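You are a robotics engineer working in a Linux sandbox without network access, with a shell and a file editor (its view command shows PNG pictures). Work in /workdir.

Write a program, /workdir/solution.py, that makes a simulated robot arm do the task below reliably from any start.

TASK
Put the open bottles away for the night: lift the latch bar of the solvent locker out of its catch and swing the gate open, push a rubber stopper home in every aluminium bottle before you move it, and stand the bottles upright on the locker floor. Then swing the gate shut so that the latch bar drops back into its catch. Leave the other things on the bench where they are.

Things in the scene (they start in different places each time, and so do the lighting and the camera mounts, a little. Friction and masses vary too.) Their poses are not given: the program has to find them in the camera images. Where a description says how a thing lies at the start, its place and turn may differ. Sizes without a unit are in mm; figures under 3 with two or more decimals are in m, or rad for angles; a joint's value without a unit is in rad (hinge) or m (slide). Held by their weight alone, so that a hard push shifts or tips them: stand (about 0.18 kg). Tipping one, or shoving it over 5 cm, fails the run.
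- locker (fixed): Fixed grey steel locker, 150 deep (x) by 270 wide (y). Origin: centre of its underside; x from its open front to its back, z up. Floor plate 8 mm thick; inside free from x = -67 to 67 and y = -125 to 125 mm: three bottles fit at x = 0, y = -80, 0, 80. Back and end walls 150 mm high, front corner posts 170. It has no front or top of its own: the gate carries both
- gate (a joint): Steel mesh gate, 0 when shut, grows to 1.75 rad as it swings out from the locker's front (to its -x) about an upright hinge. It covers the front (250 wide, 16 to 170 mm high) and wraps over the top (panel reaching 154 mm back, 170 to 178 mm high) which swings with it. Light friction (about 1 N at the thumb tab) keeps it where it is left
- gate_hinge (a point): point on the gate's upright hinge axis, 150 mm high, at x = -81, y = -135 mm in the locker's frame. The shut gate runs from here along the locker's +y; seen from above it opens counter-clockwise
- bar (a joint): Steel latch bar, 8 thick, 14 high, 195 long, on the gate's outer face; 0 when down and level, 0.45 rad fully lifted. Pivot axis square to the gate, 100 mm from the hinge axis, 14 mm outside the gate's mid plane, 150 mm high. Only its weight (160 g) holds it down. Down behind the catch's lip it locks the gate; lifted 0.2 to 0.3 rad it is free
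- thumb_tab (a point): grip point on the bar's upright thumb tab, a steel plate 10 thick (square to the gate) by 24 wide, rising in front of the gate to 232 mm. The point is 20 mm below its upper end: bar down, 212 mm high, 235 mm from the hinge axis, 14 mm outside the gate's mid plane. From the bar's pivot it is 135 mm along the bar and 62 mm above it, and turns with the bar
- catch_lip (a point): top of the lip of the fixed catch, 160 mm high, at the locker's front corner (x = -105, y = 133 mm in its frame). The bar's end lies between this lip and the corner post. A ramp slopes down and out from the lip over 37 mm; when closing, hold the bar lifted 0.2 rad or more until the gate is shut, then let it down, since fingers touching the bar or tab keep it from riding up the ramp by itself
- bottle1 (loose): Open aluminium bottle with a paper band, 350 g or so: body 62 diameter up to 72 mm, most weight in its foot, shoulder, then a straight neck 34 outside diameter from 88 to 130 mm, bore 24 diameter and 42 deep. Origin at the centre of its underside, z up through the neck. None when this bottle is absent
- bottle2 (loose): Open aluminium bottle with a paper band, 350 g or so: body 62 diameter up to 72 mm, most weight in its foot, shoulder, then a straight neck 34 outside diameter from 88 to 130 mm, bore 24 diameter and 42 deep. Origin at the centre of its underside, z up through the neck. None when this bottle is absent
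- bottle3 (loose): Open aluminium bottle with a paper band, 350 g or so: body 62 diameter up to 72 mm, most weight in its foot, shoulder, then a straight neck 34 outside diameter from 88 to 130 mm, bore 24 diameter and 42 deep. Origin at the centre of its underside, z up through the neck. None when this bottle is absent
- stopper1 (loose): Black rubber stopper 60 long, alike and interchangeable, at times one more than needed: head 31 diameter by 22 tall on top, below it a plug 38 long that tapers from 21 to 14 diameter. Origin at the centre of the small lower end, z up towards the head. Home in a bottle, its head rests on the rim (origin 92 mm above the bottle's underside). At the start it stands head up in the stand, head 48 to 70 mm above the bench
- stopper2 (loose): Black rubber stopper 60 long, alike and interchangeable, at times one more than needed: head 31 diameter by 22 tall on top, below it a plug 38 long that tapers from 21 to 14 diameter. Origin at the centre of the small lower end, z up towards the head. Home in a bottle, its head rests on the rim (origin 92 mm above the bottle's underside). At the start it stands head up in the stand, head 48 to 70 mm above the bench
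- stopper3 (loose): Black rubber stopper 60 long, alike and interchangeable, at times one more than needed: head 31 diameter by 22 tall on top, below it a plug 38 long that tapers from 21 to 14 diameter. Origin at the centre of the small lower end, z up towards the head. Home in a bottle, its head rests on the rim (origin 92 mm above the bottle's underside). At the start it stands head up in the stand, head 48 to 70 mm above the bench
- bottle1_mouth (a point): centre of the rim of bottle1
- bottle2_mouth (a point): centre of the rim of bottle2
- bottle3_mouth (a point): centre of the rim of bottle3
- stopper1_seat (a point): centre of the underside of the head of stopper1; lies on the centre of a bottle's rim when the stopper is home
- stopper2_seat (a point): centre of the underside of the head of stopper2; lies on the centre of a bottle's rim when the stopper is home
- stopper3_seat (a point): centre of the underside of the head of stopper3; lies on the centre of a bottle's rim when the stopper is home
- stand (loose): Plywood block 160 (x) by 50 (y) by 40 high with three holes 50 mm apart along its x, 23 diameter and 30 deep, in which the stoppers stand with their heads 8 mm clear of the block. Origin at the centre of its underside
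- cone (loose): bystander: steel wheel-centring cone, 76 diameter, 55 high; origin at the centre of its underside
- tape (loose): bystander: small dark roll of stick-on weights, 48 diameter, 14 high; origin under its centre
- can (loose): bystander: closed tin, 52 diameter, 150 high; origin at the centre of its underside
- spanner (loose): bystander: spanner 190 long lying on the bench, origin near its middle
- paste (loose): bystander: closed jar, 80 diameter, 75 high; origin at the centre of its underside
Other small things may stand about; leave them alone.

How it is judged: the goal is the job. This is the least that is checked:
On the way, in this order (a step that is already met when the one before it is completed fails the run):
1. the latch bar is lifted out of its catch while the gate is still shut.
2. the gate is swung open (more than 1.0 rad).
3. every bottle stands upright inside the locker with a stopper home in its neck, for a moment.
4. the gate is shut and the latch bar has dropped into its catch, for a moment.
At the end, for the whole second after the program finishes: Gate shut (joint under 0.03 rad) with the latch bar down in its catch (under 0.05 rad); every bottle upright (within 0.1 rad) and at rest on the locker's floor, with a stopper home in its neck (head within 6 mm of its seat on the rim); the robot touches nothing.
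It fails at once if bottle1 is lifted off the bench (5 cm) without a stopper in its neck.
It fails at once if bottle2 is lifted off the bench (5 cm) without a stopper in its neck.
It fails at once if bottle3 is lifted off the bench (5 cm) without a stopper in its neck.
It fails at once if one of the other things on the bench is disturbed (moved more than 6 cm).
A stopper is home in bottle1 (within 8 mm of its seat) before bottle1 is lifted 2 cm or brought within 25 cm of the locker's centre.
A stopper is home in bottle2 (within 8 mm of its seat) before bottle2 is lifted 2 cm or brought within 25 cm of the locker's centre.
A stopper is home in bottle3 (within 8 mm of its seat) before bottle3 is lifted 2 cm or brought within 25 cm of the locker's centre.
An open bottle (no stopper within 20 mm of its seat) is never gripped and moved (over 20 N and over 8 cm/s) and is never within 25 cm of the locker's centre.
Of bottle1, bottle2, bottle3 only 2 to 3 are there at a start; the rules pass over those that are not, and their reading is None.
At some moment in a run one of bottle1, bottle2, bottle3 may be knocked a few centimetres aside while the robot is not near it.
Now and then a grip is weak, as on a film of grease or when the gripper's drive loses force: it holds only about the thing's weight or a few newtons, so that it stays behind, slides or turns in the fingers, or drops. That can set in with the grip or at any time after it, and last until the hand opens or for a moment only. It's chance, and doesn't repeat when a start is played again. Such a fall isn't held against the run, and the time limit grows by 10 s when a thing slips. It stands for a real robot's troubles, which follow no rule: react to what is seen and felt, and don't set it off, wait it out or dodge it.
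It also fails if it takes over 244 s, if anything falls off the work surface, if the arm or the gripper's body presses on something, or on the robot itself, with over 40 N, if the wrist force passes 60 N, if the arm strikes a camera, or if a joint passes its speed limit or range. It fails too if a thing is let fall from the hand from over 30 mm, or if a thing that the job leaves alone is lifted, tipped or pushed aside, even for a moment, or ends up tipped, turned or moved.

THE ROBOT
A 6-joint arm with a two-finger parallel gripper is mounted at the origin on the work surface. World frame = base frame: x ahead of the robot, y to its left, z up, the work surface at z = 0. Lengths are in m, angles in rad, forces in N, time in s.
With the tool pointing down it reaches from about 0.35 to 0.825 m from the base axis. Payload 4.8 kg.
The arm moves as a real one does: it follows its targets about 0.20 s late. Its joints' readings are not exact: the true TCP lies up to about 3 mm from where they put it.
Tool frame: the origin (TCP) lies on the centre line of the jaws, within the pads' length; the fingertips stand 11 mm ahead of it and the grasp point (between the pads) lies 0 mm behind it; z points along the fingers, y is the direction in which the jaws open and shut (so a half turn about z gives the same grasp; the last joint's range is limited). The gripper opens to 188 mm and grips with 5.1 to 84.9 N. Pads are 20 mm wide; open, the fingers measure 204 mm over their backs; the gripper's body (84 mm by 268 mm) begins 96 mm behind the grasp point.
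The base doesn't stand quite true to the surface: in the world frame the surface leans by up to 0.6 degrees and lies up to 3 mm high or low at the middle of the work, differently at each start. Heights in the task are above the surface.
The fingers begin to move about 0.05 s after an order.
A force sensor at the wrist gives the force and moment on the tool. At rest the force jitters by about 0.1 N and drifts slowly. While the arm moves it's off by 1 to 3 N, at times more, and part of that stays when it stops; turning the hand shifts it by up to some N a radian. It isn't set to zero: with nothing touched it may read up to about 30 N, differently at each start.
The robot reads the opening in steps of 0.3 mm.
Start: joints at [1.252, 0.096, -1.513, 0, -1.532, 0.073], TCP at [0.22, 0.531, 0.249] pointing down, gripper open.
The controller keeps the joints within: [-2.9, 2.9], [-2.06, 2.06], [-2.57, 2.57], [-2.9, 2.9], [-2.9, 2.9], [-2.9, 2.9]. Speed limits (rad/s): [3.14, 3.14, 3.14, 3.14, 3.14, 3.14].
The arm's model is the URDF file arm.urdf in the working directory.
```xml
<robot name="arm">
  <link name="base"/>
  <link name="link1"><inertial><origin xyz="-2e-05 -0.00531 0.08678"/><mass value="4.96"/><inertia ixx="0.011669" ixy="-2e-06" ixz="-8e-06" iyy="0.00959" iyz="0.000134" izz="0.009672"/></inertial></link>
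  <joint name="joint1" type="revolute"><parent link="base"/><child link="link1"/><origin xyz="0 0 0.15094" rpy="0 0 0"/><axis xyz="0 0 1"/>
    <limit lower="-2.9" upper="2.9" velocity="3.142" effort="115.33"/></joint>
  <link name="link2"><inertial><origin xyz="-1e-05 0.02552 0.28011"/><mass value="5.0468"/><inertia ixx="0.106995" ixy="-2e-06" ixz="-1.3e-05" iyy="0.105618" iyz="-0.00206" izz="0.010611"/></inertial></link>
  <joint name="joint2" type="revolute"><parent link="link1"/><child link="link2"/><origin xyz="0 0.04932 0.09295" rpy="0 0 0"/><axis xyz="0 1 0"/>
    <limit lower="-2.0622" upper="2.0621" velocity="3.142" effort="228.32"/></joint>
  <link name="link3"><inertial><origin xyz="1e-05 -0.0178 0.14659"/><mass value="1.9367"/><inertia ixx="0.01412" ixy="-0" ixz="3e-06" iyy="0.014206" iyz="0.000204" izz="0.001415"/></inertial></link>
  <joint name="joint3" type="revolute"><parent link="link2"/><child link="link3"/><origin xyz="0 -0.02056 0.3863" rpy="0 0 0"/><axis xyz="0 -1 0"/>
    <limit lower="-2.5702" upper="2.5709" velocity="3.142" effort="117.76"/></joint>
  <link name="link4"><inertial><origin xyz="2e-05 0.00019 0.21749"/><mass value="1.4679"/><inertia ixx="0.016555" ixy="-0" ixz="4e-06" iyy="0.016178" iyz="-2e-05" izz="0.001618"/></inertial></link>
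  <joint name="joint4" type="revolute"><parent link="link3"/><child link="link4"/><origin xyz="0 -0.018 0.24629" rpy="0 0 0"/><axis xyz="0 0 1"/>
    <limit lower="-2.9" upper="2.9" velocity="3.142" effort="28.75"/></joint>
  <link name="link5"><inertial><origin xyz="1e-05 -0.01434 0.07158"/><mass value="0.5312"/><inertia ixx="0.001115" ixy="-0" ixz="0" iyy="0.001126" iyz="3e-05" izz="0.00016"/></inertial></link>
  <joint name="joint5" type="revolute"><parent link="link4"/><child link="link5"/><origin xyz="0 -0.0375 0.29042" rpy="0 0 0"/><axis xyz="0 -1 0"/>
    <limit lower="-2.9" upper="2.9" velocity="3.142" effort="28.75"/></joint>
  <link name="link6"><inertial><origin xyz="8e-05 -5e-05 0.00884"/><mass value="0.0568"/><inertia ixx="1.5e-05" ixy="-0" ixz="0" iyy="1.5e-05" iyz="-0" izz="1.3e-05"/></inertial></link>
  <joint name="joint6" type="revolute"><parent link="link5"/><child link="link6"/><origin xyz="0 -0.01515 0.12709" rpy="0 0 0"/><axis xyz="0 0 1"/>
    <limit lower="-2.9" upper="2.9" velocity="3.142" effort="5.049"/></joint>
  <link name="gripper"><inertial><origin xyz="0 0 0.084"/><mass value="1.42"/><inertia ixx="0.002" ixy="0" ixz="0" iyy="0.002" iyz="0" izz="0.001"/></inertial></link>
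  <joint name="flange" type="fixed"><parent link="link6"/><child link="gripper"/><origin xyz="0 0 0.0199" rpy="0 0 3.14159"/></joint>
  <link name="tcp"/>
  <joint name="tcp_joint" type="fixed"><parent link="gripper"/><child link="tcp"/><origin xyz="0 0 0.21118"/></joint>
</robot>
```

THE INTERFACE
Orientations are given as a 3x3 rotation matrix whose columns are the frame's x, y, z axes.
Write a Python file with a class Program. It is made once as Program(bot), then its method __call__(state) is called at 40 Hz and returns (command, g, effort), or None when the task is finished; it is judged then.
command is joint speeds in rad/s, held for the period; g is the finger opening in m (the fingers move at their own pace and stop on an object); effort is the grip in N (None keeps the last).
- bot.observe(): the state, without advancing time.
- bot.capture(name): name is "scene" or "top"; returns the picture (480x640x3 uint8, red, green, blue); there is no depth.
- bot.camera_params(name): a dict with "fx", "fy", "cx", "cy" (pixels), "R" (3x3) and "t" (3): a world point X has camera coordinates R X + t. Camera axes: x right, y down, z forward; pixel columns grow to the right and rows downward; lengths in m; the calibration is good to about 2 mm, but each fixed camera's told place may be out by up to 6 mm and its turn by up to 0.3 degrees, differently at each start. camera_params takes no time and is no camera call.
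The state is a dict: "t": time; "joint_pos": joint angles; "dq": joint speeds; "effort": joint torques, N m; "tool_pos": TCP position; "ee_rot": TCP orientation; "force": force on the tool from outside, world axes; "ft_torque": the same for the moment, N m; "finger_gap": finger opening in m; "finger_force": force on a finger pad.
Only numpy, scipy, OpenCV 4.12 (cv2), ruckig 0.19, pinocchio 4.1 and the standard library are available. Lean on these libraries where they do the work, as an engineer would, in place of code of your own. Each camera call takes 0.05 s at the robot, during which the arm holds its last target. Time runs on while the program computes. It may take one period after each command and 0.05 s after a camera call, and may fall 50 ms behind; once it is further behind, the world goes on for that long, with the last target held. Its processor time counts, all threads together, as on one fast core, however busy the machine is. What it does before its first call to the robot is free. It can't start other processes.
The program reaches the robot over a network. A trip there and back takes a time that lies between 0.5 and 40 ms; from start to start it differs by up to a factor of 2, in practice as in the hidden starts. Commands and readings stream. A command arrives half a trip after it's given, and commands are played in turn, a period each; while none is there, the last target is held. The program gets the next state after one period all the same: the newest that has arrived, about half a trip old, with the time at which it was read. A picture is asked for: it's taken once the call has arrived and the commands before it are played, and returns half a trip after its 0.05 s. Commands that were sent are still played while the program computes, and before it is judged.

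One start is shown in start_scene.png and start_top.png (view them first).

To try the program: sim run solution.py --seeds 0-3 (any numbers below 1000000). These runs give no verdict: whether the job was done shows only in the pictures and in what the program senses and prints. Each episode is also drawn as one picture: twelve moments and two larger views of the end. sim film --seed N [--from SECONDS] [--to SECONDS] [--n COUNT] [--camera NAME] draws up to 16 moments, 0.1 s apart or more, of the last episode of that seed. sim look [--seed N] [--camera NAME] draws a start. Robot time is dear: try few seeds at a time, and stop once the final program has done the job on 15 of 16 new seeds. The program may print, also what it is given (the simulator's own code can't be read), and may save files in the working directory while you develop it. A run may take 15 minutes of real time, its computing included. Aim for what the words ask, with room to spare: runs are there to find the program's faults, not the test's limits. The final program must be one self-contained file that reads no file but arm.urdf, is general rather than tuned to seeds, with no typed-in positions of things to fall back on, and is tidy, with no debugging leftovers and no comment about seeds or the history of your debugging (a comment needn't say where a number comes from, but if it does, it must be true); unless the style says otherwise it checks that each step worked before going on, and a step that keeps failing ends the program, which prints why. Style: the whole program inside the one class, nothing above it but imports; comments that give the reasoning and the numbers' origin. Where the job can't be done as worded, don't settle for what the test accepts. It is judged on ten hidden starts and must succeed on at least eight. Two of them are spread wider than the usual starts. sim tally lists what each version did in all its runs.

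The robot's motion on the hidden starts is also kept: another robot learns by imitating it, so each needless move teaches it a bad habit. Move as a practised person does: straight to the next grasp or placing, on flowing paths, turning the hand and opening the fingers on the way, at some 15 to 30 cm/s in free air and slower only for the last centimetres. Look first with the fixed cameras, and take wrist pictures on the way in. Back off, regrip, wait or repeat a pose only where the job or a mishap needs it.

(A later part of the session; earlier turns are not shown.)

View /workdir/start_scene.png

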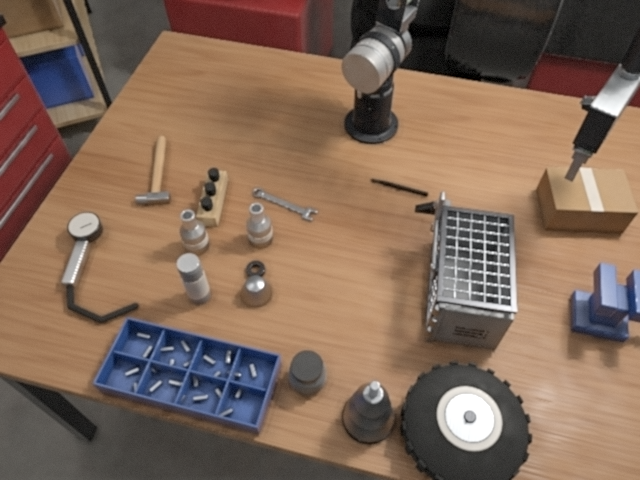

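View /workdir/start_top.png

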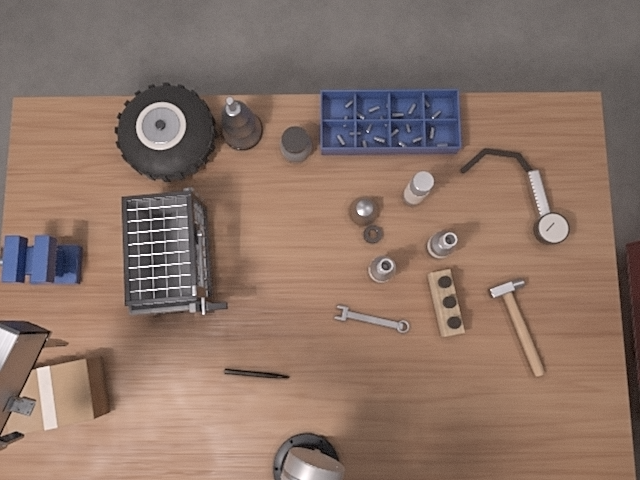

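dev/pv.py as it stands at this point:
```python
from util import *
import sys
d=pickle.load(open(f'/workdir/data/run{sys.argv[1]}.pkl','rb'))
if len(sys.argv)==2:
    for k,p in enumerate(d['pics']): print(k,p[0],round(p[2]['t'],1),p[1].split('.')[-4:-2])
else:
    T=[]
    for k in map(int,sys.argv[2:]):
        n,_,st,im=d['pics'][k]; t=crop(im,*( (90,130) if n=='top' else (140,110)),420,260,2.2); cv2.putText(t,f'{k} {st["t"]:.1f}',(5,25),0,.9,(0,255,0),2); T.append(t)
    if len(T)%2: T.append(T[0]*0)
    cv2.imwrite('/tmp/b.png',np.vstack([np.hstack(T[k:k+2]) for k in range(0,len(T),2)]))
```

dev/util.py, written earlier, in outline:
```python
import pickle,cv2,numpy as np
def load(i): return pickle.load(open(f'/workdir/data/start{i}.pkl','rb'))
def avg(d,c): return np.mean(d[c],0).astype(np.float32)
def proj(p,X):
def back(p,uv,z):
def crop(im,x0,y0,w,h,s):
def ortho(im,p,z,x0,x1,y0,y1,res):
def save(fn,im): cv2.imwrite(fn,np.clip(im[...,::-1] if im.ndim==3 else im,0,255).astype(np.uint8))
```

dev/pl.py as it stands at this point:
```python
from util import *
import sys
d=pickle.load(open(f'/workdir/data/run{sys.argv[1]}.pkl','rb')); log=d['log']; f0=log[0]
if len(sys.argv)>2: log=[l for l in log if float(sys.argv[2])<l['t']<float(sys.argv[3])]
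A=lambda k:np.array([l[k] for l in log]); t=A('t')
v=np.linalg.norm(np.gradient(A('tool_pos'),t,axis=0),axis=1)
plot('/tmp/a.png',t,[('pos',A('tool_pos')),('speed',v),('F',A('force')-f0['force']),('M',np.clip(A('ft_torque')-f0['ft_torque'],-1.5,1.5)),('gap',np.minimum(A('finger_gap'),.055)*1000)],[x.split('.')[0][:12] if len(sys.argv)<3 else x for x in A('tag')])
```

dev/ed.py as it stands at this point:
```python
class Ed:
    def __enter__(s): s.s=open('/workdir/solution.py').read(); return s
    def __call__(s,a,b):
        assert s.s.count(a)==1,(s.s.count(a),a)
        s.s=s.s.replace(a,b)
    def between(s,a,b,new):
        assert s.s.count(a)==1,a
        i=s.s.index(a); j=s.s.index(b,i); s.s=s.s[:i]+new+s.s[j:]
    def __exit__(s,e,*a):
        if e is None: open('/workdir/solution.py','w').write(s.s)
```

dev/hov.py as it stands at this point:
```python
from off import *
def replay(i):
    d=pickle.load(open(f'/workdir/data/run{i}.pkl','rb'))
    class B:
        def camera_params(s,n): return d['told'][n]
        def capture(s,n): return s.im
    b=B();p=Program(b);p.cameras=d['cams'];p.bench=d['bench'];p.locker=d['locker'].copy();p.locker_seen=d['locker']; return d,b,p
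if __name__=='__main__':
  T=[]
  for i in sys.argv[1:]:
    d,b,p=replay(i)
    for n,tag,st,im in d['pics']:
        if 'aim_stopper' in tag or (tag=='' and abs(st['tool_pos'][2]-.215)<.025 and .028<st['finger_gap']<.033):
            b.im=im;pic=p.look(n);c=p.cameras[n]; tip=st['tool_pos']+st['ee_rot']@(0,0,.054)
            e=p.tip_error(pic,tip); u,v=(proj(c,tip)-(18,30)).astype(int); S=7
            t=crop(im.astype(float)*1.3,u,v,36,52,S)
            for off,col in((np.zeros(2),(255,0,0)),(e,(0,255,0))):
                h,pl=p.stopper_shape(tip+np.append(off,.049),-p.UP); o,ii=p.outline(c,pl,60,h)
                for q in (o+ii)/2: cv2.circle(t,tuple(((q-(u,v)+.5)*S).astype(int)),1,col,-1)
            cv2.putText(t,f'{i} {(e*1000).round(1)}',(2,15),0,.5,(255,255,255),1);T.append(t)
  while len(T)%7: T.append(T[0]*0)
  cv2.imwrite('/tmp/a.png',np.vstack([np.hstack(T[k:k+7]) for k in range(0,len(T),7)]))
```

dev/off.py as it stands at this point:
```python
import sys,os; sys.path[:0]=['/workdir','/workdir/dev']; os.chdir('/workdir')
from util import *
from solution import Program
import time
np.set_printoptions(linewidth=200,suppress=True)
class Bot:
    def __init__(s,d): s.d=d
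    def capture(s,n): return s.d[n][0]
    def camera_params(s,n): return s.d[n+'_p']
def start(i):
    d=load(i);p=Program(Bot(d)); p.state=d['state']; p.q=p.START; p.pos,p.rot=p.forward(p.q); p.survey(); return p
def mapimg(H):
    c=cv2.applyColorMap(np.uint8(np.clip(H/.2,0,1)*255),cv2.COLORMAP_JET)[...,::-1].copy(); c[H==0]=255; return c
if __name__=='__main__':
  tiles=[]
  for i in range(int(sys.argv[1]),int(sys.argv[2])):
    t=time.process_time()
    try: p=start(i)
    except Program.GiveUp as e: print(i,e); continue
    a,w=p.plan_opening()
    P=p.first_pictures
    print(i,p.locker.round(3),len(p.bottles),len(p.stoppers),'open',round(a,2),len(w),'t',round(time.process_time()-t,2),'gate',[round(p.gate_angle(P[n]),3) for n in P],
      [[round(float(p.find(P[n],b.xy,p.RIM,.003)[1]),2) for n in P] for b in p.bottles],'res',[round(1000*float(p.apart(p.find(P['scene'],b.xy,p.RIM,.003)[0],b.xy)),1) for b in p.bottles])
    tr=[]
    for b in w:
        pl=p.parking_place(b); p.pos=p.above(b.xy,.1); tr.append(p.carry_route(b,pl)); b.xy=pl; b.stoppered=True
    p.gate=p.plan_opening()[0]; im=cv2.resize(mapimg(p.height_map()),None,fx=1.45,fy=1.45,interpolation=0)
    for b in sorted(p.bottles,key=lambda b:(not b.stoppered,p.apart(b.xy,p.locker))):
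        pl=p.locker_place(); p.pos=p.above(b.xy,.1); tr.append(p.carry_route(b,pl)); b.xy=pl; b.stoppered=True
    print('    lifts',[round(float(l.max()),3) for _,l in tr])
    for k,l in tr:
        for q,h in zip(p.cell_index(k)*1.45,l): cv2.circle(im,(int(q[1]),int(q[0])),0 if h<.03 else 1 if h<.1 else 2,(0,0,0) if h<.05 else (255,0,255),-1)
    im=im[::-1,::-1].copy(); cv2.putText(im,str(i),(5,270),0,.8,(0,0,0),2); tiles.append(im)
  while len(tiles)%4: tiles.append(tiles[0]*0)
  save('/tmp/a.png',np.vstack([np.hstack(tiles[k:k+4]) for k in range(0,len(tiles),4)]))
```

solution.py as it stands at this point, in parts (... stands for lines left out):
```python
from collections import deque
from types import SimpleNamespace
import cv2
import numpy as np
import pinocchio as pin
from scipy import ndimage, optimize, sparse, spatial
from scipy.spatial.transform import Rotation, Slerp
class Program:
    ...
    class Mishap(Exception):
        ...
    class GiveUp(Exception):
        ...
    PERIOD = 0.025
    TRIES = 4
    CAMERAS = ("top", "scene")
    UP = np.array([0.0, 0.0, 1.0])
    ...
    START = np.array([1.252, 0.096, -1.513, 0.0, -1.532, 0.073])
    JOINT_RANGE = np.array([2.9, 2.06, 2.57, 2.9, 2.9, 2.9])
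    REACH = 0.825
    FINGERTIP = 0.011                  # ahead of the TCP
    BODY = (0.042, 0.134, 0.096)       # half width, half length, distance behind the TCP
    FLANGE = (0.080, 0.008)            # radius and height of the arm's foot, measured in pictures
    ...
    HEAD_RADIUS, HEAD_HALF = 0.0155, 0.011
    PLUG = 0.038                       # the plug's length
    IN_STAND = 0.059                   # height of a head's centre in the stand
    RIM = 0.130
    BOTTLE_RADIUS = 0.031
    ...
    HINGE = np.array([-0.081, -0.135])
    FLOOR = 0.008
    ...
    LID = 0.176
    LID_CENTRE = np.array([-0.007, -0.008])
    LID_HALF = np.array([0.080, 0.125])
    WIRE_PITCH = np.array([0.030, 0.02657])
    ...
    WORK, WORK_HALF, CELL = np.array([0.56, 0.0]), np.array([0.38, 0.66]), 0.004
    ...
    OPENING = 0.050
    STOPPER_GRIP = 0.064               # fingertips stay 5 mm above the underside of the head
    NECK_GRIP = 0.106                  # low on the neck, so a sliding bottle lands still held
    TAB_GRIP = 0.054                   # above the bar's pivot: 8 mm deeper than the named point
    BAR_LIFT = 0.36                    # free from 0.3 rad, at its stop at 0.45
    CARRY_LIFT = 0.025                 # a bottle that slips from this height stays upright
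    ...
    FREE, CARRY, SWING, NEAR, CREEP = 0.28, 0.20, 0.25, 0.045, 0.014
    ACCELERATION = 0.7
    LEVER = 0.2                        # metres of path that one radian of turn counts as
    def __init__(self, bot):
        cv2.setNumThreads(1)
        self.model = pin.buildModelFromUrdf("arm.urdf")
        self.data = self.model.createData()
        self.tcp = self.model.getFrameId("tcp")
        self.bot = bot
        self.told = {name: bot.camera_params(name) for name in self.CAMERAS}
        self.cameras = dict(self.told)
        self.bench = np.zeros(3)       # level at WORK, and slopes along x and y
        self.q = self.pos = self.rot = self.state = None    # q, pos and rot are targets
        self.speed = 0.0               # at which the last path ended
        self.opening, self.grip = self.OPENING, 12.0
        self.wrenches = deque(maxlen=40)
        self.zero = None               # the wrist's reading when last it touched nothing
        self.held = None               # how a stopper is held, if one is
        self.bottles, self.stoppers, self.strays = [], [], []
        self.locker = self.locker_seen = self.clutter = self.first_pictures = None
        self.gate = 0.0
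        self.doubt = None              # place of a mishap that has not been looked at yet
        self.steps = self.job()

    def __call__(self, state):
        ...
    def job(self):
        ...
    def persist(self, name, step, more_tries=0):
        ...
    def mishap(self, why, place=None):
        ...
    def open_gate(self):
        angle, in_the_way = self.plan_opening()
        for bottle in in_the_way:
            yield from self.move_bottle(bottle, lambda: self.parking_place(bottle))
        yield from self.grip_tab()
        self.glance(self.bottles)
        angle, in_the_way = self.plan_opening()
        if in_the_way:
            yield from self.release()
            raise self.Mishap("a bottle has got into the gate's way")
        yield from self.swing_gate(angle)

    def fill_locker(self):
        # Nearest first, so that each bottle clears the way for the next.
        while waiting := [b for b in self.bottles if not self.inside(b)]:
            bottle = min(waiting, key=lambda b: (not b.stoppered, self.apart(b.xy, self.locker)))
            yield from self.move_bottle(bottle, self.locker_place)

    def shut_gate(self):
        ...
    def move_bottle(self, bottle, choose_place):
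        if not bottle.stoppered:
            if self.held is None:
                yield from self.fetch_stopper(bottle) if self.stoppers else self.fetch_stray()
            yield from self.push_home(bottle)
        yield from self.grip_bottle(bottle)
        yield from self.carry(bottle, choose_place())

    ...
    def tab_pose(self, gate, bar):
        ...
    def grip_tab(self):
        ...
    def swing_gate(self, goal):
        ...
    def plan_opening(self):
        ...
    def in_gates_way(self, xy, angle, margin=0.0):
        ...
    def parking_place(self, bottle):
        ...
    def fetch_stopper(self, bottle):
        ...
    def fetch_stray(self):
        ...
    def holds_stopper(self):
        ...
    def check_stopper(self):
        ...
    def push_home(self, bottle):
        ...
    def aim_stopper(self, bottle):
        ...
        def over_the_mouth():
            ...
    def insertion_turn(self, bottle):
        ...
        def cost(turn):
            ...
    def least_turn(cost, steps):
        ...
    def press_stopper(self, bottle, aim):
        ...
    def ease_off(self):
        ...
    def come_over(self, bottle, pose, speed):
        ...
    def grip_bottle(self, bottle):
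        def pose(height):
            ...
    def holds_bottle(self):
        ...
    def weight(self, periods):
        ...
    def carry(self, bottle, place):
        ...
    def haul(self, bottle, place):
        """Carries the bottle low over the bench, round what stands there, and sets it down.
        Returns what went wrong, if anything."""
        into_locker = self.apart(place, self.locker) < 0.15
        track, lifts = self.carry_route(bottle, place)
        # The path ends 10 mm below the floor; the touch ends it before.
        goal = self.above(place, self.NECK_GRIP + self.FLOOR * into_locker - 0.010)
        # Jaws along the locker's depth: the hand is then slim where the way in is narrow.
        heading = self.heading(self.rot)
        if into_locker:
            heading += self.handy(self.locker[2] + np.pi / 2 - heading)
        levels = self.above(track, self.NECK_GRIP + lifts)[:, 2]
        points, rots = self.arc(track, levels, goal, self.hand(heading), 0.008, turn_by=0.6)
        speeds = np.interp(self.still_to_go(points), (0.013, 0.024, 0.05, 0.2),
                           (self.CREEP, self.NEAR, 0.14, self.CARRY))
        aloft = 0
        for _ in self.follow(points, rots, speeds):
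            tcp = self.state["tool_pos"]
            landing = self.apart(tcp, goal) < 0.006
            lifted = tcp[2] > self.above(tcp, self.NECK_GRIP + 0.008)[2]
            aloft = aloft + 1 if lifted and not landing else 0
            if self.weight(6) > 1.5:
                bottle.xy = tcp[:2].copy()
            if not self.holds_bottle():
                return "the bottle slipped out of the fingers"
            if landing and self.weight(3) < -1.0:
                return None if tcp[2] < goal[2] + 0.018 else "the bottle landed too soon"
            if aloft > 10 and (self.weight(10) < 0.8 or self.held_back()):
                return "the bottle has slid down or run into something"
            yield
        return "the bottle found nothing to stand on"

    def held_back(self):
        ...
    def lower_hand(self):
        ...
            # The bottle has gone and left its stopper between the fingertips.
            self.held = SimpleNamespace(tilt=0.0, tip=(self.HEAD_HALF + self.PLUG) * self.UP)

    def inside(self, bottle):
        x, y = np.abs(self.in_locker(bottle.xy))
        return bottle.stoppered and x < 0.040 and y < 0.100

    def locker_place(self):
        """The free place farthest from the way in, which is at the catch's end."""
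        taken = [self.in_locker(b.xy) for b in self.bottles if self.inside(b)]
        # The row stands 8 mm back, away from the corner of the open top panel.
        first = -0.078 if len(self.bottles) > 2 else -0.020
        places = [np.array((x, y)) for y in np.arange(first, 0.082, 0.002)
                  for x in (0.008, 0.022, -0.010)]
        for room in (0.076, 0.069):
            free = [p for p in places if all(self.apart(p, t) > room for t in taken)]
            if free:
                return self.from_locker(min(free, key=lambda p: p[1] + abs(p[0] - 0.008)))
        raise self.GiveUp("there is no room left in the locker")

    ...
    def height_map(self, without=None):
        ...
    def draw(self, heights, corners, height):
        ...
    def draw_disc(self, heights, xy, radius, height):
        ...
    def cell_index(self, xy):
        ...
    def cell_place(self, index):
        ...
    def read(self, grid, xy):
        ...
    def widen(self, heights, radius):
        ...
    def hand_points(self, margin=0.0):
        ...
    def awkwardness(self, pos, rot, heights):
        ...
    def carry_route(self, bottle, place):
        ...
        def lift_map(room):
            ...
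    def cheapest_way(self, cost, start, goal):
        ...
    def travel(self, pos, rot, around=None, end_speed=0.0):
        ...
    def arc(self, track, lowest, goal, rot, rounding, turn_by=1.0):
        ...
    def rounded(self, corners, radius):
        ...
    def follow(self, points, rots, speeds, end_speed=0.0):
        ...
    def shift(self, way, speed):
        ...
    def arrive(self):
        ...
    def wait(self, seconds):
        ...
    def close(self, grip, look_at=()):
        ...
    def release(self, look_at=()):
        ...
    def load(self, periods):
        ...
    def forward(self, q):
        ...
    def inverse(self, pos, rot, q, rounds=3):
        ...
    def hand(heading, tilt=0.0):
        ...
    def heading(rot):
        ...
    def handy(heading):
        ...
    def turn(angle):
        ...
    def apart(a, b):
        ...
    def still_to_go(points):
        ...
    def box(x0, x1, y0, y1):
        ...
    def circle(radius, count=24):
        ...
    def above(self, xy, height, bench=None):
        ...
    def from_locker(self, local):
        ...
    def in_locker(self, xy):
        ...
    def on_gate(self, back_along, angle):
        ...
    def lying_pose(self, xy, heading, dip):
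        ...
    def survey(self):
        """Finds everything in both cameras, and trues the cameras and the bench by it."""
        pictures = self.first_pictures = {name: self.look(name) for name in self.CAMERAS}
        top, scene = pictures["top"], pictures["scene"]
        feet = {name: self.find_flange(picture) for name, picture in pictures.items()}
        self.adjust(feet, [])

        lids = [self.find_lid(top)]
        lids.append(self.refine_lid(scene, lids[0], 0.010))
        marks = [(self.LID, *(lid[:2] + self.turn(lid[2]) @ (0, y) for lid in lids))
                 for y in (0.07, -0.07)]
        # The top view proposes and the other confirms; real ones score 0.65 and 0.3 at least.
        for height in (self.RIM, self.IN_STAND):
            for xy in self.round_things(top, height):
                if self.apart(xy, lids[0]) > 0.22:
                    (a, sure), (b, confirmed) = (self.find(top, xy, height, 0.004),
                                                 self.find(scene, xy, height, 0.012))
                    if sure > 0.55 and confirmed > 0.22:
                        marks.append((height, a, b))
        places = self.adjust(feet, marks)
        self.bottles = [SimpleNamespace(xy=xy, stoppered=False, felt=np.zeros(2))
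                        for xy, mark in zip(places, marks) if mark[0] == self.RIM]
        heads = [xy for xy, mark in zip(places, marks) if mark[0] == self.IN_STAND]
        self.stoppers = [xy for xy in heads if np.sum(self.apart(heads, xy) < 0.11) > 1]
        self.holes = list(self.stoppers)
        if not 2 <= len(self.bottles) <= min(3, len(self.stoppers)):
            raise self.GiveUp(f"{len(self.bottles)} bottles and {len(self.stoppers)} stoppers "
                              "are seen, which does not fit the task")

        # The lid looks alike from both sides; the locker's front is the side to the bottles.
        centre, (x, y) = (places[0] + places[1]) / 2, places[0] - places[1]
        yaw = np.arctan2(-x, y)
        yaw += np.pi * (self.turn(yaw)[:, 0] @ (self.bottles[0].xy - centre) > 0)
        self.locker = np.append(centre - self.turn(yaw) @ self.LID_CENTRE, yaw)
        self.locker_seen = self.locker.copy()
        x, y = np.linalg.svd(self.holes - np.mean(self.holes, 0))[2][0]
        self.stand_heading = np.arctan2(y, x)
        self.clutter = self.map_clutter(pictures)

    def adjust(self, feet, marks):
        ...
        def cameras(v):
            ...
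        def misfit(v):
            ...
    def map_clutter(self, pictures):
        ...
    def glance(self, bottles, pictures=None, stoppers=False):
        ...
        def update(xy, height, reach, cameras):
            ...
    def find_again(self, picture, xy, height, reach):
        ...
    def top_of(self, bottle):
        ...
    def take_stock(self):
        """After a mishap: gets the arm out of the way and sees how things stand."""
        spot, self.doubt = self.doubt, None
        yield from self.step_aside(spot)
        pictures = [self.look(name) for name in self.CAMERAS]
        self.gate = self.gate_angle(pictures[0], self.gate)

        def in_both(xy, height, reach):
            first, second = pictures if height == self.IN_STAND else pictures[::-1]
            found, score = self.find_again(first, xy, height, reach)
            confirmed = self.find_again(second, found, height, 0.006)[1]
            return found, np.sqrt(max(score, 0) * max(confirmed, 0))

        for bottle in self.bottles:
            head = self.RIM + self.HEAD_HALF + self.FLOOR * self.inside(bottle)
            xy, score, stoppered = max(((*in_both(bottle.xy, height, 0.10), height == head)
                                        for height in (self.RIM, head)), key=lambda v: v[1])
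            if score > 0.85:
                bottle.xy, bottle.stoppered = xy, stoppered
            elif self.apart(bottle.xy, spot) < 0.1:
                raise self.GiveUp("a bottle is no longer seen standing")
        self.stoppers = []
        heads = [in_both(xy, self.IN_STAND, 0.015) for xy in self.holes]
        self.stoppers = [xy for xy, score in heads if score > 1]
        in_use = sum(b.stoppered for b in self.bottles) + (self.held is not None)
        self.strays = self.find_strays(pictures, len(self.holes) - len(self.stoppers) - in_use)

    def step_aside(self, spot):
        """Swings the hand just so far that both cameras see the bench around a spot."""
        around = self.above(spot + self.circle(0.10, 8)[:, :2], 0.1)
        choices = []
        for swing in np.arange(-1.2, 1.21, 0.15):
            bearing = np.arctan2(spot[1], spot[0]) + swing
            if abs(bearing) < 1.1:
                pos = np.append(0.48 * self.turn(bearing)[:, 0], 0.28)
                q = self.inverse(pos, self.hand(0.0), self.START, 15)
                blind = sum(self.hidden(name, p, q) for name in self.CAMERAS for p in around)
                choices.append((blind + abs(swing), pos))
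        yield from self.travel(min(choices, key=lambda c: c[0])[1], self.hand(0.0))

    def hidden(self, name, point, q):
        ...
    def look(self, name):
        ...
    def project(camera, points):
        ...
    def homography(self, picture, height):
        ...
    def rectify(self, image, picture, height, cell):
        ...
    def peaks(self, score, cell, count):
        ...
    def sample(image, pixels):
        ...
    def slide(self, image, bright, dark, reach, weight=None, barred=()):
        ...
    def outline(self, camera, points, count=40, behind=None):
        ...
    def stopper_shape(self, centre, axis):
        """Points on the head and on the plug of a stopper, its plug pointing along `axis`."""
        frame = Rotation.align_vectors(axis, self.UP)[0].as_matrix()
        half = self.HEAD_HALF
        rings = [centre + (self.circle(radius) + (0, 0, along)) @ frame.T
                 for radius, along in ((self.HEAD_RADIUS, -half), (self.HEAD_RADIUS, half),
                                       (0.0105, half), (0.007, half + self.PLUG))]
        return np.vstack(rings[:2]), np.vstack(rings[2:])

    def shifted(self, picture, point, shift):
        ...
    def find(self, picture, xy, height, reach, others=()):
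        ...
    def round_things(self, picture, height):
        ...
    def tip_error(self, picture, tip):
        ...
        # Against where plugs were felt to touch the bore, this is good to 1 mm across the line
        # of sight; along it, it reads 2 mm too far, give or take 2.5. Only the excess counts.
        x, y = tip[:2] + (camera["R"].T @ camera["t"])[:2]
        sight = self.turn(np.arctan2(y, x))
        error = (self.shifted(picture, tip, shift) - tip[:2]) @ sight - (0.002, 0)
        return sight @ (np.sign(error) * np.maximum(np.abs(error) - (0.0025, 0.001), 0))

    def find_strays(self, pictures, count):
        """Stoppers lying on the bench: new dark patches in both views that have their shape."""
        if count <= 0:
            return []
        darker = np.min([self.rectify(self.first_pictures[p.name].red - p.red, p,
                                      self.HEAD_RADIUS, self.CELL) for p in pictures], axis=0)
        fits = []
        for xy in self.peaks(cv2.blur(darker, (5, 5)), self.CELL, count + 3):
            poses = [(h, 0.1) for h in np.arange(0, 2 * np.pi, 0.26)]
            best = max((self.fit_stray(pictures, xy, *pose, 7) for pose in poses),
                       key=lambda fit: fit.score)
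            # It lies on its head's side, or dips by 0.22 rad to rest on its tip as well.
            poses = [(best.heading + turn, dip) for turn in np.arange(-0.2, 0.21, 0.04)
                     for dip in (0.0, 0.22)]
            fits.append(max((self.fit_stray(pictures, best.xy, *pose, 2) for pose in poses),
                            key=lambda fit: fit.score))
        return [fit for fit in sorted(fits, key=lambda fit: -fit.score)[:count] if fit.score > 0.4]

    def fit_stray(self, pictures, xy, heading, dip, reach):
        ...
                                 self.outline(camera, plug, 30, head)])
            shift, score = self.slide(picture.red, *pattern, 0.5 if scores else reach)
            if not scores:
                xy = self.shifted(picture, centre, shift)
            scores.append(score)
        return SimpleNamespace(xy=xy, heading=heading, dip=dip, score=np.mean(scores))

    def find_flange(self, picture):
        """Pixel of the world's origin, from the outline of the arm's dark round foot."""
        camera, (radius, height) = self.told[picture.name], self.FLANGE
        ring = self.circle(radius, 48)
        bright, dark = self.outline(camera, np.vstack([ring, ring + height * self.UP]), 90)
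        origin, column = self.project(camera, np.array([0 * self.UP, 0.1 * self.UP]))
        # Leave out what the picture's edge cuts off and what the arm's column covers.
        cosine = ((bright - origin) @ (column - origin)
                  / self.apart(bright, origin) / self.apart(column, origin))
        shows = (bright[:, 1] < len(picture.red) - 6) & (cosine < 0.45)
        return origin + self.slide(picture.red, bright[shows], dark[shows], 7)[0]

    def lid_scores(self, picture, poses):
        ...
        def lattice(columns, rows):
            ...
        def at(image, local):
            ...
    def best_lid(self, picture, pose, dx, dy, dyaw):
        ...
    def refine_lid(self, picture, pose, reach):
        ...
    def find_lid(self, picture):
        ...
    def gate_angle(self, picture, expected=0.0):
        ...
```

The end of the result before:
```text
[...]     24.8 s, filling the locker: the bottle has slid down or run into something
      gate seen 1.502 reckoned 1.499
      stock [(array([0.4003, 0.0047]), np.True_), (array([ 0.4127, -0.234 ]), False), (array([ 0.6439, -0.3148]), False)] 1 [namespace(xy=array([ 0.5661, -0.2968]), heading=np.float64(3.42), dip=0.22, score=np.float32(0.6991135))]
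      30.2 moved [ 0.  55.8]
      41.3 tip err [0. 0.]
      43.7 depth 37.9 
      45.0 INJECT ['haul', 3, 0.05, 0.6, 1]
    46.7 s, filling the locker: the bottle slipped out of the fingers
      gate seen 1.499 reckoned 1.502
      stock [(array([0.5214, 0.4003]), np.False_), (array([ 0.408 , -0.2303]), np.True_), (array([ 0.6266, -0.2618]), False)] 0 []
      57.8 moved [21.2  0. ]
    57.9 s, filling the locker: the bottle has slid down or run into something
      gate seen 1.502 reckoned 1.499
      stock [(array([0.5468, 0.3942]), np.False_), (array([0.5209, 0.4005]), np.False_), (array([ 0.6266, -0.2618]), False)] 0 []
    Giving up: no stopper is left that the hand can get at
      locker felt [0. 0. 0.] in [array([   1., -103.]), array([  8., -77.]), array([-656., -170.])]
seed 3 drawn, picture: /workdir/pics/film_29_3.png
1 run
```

```bash
cd /workdir/dev; python3 pv.py 3 | grep stock;  python3 - <<'E'
from util import *
d=pickle.load(open('/workdir/data/run3.pkl','rb'))
for t,n,h,a,b,sc,k in d['finds']:
    if t>46.7 and t<52 or t>58: print(round(t,1),n,round(h,3),a.round(3),((b-a)*1000).round(1),round(sc,2),k)
ks=[k for k,p in enumerate(d['pics']) if 'take_stock' in p[1]][-4:]
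import os; os.system('python3 pv.py 3 '+' '.join(map(str,ks)))
E
python3 pl.py 3 44 59
```

View /tmp/b.png

View /tmp/a.png

```text
4 top 14.1 ['take_stock', 'take_stock']
5 scene 14.1 ['take_stock', 'take_stock']
11 top 27.0 ['take_stock', 'take_stock']
12 scene 27.1 ['take_stock', 'take_stock']
21 top 48.9 ['take_stock', 'take_stock']
22 scene 49.0 ['take_stock', 'take_stock']
26 top 59.8 ['take_stock', 'take_stock']
27 scene 59.9 ['take_stock', 'take_stock']
48.8 scene 0.13 [0.523 0.402] [-1.3 -2. ] 2.22 23
48.8 top 0.13 [0.521 0.4  ] [2.3 1.6] 1.02 23
48.8 scene 0.149 [0.523 0.402] [ 0.3 -1. ] 1.47 23
48.8 top 0.149 [0.523 0.401] [4.2 2.4] 0.74 23
48.8 scene 0.13 [ 0.403 -0.226] [81.8 36.8] 1.27 23
48.8 top 0.13 [ 0.484 -0.189] [5.3 5.3] 0.0 23
48.8 scene 0.141 [ 0.403 -0.226] [ 5.3 -4. ] 2.24 23
48.8 top 0.141 [ 0.408 -0.23 ] [ 1.9 -3.9] 1.45 23
48.8 scene 0.13 [ 0.627 -0.262] [ 0. -0.] 2.06 23
48.8 top 0.13 [ 0.627 -0.262] [ 1.  -0.2] 2.19 23
48.8 scene 0.141 [ 0.627 -0.262] [-6.9  2.2] 1.07 23
48.8 top 0.141 [ 0.62 -0.26] [-2.8 -3.5] 0.46 23
48.8 top 0.059 [ 0.44  -0.334] [1.9 3.1] 0.53 23
48.8 scene 0.059 [ 0.442 -0.331] [-3.6 -3.9] 0.15 23
48.8 top 0.059 [ 0.539 -0.342] [0.7 2.9] 0.55 23
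48.8 scene 0.059 [ 0.54  -0.339] [-1.  -5.4] 0.25 23
48.8 top 0.059 [ 0.489 -0.338] [1.9 2.9] 0.54 23
48.8 scene 0.059 [ 0.491 -0.335] [-2.1 -5.4] 0.18 23
51.0 scene 0.13 [0.521 0.4  ] [-0.2 -0.2] 2.17 24
51.0 scene 0.141 [ 0.408 -0.23 ] [ 1.  -2.5] 2.59 24
51.0 scene 0.13 [ 0.627 -0.262] [ 0. -0.] 1.94 24
59.7 scene 0.13 [0.542 0.396] [ 4.8 -2. ] 1.39 28
59.7 top 0.13 [0.547 0.394] [ 4.1 -4.7] 0.7 28
59.7 scene 0.141 [0.542 0.396] [-2.9 -4.9] 0.91 28
59.7 top 0.141 [0.539 0.391] [-4.9 -2. ] 0.33 28
59.7 scene 0.13 [0.517 0.404] [ 3.5 -3.5] 2.25 28
59.7 top 0.13 [0.521 0.401] [5.4 1.3] 1.28 28
59.7 scene 0.149 [0.517 0.404] [ 3.6 -1. ] 1.66 28
59.7 top 0.149 [0.521 0.403] [3.7 2.3] 0.76 28
59.7 scene 0.13 [ 0.627 -0.262] [ 0. -0.] 2.02 28
59.7 top 0.13 [ 0.627 -0.262] [ 1.  -0.2] 2.21 28
59.7 scene 0.141 [ 0.627 -0.262] [-6.9  2.2] 1.07 28
59.7 top 0.141 [ 0.62 -0.26] [-2.8 -3.5] 0.49 28
59.7 top 0.059 [ 0.44  -0.334] [1.7 3.1] 0.51 28
59.7 scene 0.059 [ 0.441 -0.331] [-6.3 -2.5] 0.22 28
59.7 top 0.059 [ 0.539 -0.342] [0.7 2.9] 0.56 28
59.7 scene 0.059 [ 0.54  -0.339] [-2.3 -5.4] 0.26 28
59.7 top 0.059 [ 0.489 -0.338] [1.9 2.9] 0.54 28
59.7 scene 0.059 [ 0.491 -0.335] [-2.5 -5. ] 0.2 28
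```

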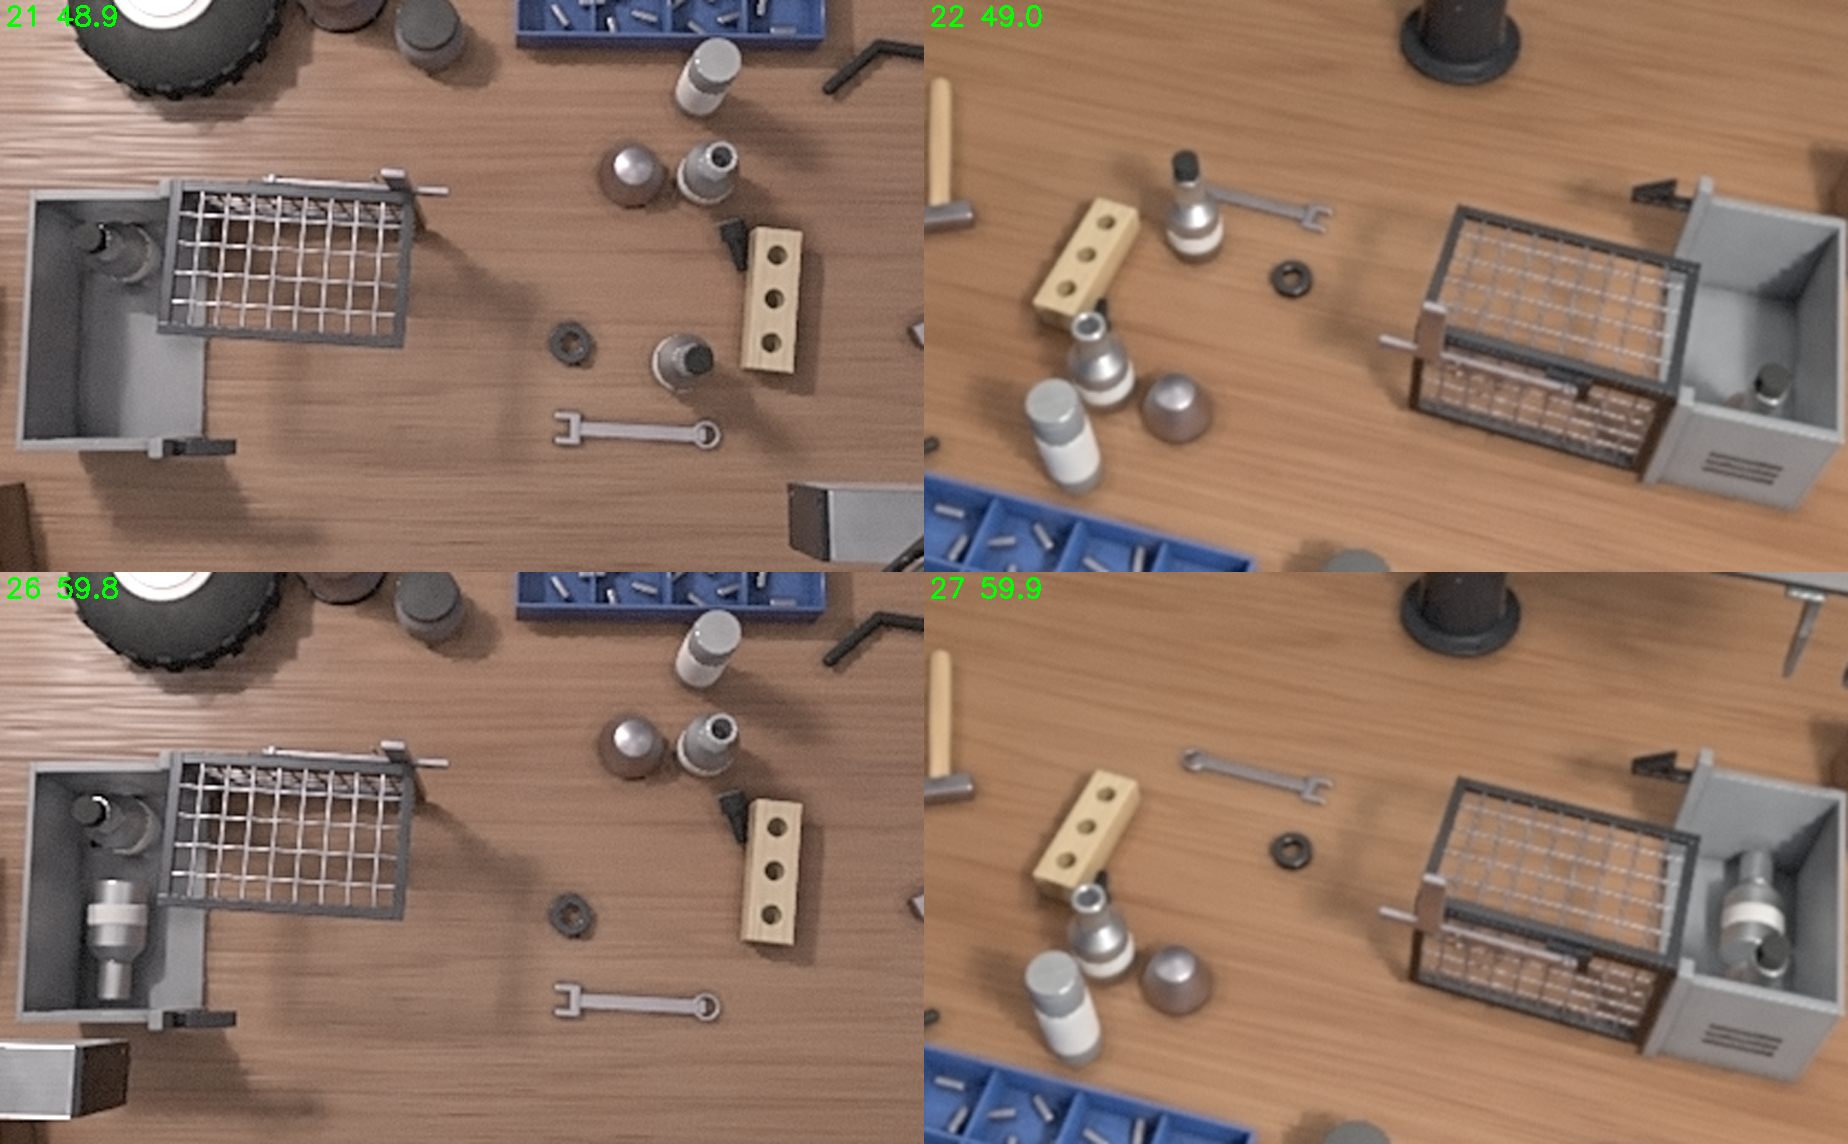

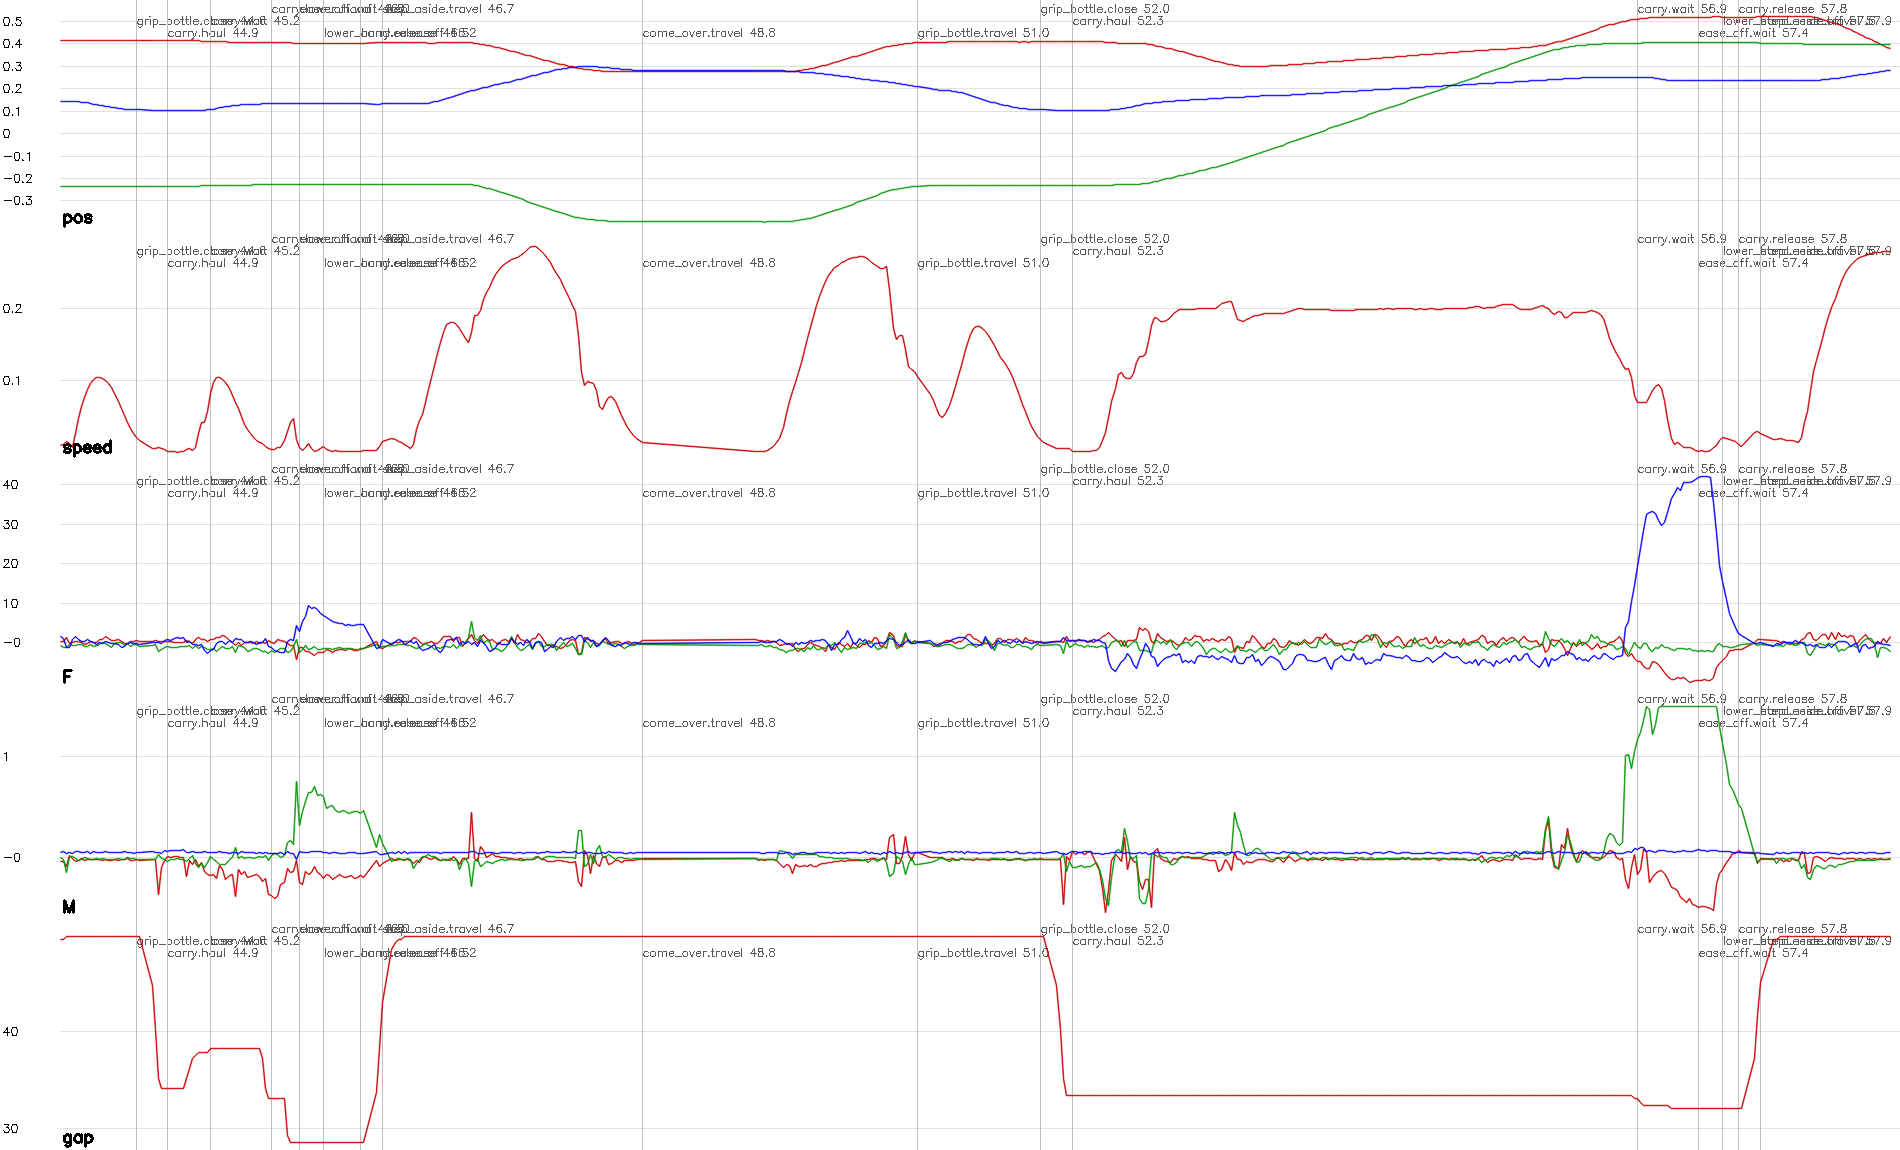

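```bash
cd /workdir/dev; python3 - <<'E'
from ed import Ed
with Ed() as rep:
    rep.between('''        pictures = [self.look(name) for name in self.CAMERAS]''',"    def step_aside",'''        top, scene = self.look("top"), self.look("scene")
        self.gate = self.gate_angle(top, self.gate)

        def in_both(first, second, xy, height, reach):
            found, score = self.find_again(first, xy, height, reach)
            return found, score, self.find_again(second, found, height, 0.006)[1]

        for bottle in self.bottles:
            involved = self.apart(bottle.xy, spot) < 0.05
            if involved or not bottle.stoppered:
                # From above a mouth scores 1.9 or more; a head taken for one, 1.3 at most.
                xy, sure, confirmed = in_both(top, scene, bottle.xy, self.RIM, 0.10)
                if sure > 1.6 and confirmed > 1:
                    bottle.xy, bottle.stoppered = xy, False
                    continue
            if involved or bottle.stoppered:
                head = self.RIM + self.HEAD_HALF + self.FLOOR * self.inside(bottle)
                xy, sure, confirmed = in_both(scene, top, bottle.xy, head, 0.10)
                if sure > 1 and confirmed > 0.55:
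                    bottle.xy, bottle.stoppered = xy, True
                elif involved:
                    raise self.GiveUp("a bottle is no longer seen standing")
        self.stoppers = []
        heads = [in_both(top, scene, xy, self.IN_STAND, 0.015) for xy in self.holes]
        self.stoppers = [xy for xy, sure, _ in heads if sure > 1.1]
        in_use = sum(b.stoppered for b in self.bottles) + (self.held is not None)
        self.strays = self.find_strays(top, scene, len(self.holes) - len(self.stoppers) - in_use)

''')
    rep.between("    def find_strays","    def find_flange",'''    def find_strays(self, top, scene, count):
        """Stoppers lying on the bench: small patches, darker than at the start, of their shape."""
        if count <= 0:
            return []
        darker = self.rectify(self.first_top.red - top.red, top, self.HEAD_RADIUS, self.CELL)
        patches = cv2.blur(darker, (5, 5)) - cv2.blur(np.maximum(darker, 0), (19, 19))

        def best(pictures, xy, headings, dips, reach):
            return max((self.fit_stray(pictures, xy, heading, dip, reach)
                        for heading in headings for dip in dips), key=lambda fit: fit.score)

        fits = [best([top], xy, np.arange(0, 2 * np.pi, 0.35), [0.1], 8)
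                for xy in self.peaks(patches, self.CELL, 8)
                if not self.hidden("top", self.above(xy, 0.0), self.state["joint_pos"])]
        fits.sort(key=lambda fit: -fit.score)
        # A stopper lies on its head's side, or dips by 0.22 rad to rest on its tip as well.
        fits = [best([top, scene], fit.xy, fit.heading + np.linspace(-0.2, 0.2, 11), (0, 0.22), 2)
                for fit in fits[:count]]
        return [fit for fit in fits if fit.score > 0.45]

    def fit_stray(self, pictures, xy, heading, dip, reach):
        """The first picture places a lying stopper; another, in which it may be hidden,
        counts for a quarter as much."""
        scores = []
        for picture in pictures:
            camera = self.cameras[picture.name]
            centre, axis = self.lying_pose(xy, heading, dip)
            head, plug = self.stopper_shape(centre, axis)
            pattern = np.hstack([self.outline(camera, head, 30, plug),
                                 self.outline(camera, plug, 30, head)])
            shift, score = self.slide(picture.red, *pattern, 0.5 if scores else reach)
            if not scores:
                xy = self.shifted(picture, centre, shift)
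            scores.append(score)
        score = np.average(scores, weights=(4, 1)[:len(scores)])
        return SimpleNamespace(xy=xy, heading=heading, dip=dip, score=score)

''')
    rep("self.clutter = self.first_pictures = None","self.clutter = self.first_top = None")
    rep('''        pictures = self.first_pictures = {name: self.look(name) for name in self.CAMERAS}
        top, scene = pictures["top"], pictures["scene"]
''','''        pictures = {name: self.look(name) for name in self.CAMERAS}
        top, scene = pictures["top"], pictures["scene"]
        self.first_top = top
''')
    rep("        return bottle.stoppered and x < 0.040 and y < 0.100","        return x < 0.040 and y < 0.100")
    rep('''        # Nearest first, so that each bottle clears the way for the next.
        while waiting := [b for b in self.bottles if not self.inside(b)]:
            bottle = min(waiting, key=lambda b: (not b.stoppered, self.apart(b.xy, self.locker)))
''','''        while waiting := [b for b in self.bottles if not (b.stoppered and self.inside(b))]:
            # Nearest first, so that each bottle clears the way for the next, or makes room
            # around a fallen stopper that will be needed.
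            needed = self.strays and sum(not b.stoppered for b in waiting) > len(self.stoppers)
            centre = self.strays[0].xy if needed else self.locker
            bottle = min(waiting, key=lambda b: (not b.stoppered, self.apart(b.xy, centre)))
''')
    rep("lambda: self.parking_place(bottle))","self.parking_place)")
    rep("choose_place())","choose_place(bottle))")
    rep('''    def locker_place(self):
        """The free place farthest from the way in, which is at the catch's end."""
        taken = [self.in_locker(b.xy) for b in self.bottles if self.inside(b)]''','''    def locker_place(self, bottle):
        """The free place farthest from the way in, which is at the catch's end."""
        taken = [self.in_locker(b.xy) for b in self.bottles if b is not bottle]''')
    rep("            if aloft > 10 and (self.weight(10) < 0.8 or self.held_back()):","            if (aloft > 10 and (self.weight(10) < 0.8 or self.held_back())\n                    or np.linalg.norm(self.load(2)[:3]) > 15):")
    rep("        frame = Rotation.align_vectors(axis, self.UP)[0].as_matrix()\n","        frame = np.linalg.svd(axis[None])[2][[1, 2, 0]].T\n        frame[:, 2] = axis\n")
E
sed -i 's/p.locker_place()/p.locker_place(b)/; s/P=p.first_pictures/P={n:p.look(n) for n in p.CAMERAS}/' off.py
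cat > st.py <<'E'
from hov import *
d,b,p=replay(sys.argv[1]); b.im=d['pics'][0][3]; p.first_top=p.look('top')
for k,(n,tag,st,im) in enumerate(d['pics']):
    if 'take_stock' in tag and n=='top':
        b.im=im;top=p.look('top');b.im=d['pics'][k+1][3];sc=p.look('scene');p.state=st;t=time.process_time()
        print(k,[(f.xy.round(3),round(f.heading,2),f.dip,round(f.score,2)) for f in p.find_strays(top,sc,3)],time.process_time()-t)
E
python3 st.py 3; python3 st.py 6
```

```text
4 [(array([ 0.566, -0.297]), np.float64(3.42), 0.22, np.float64(0.75))] 0.27497096200000004
11 [(array([ 0.566, -0.297]), np.float64(3.42), 0.22, np.float64(0.74))] 0.2712086899999999
21 [(array([ 0.566, -0.297]), np.float64(3.42), 0.22, np.float64(0.62))] 0.398594385
26 [(array([ 0.566, -0.297]), np.float64(3.42), 0.22, np.float64(0.62))] 0.473810571
13 [] 0.5098439170000002
```

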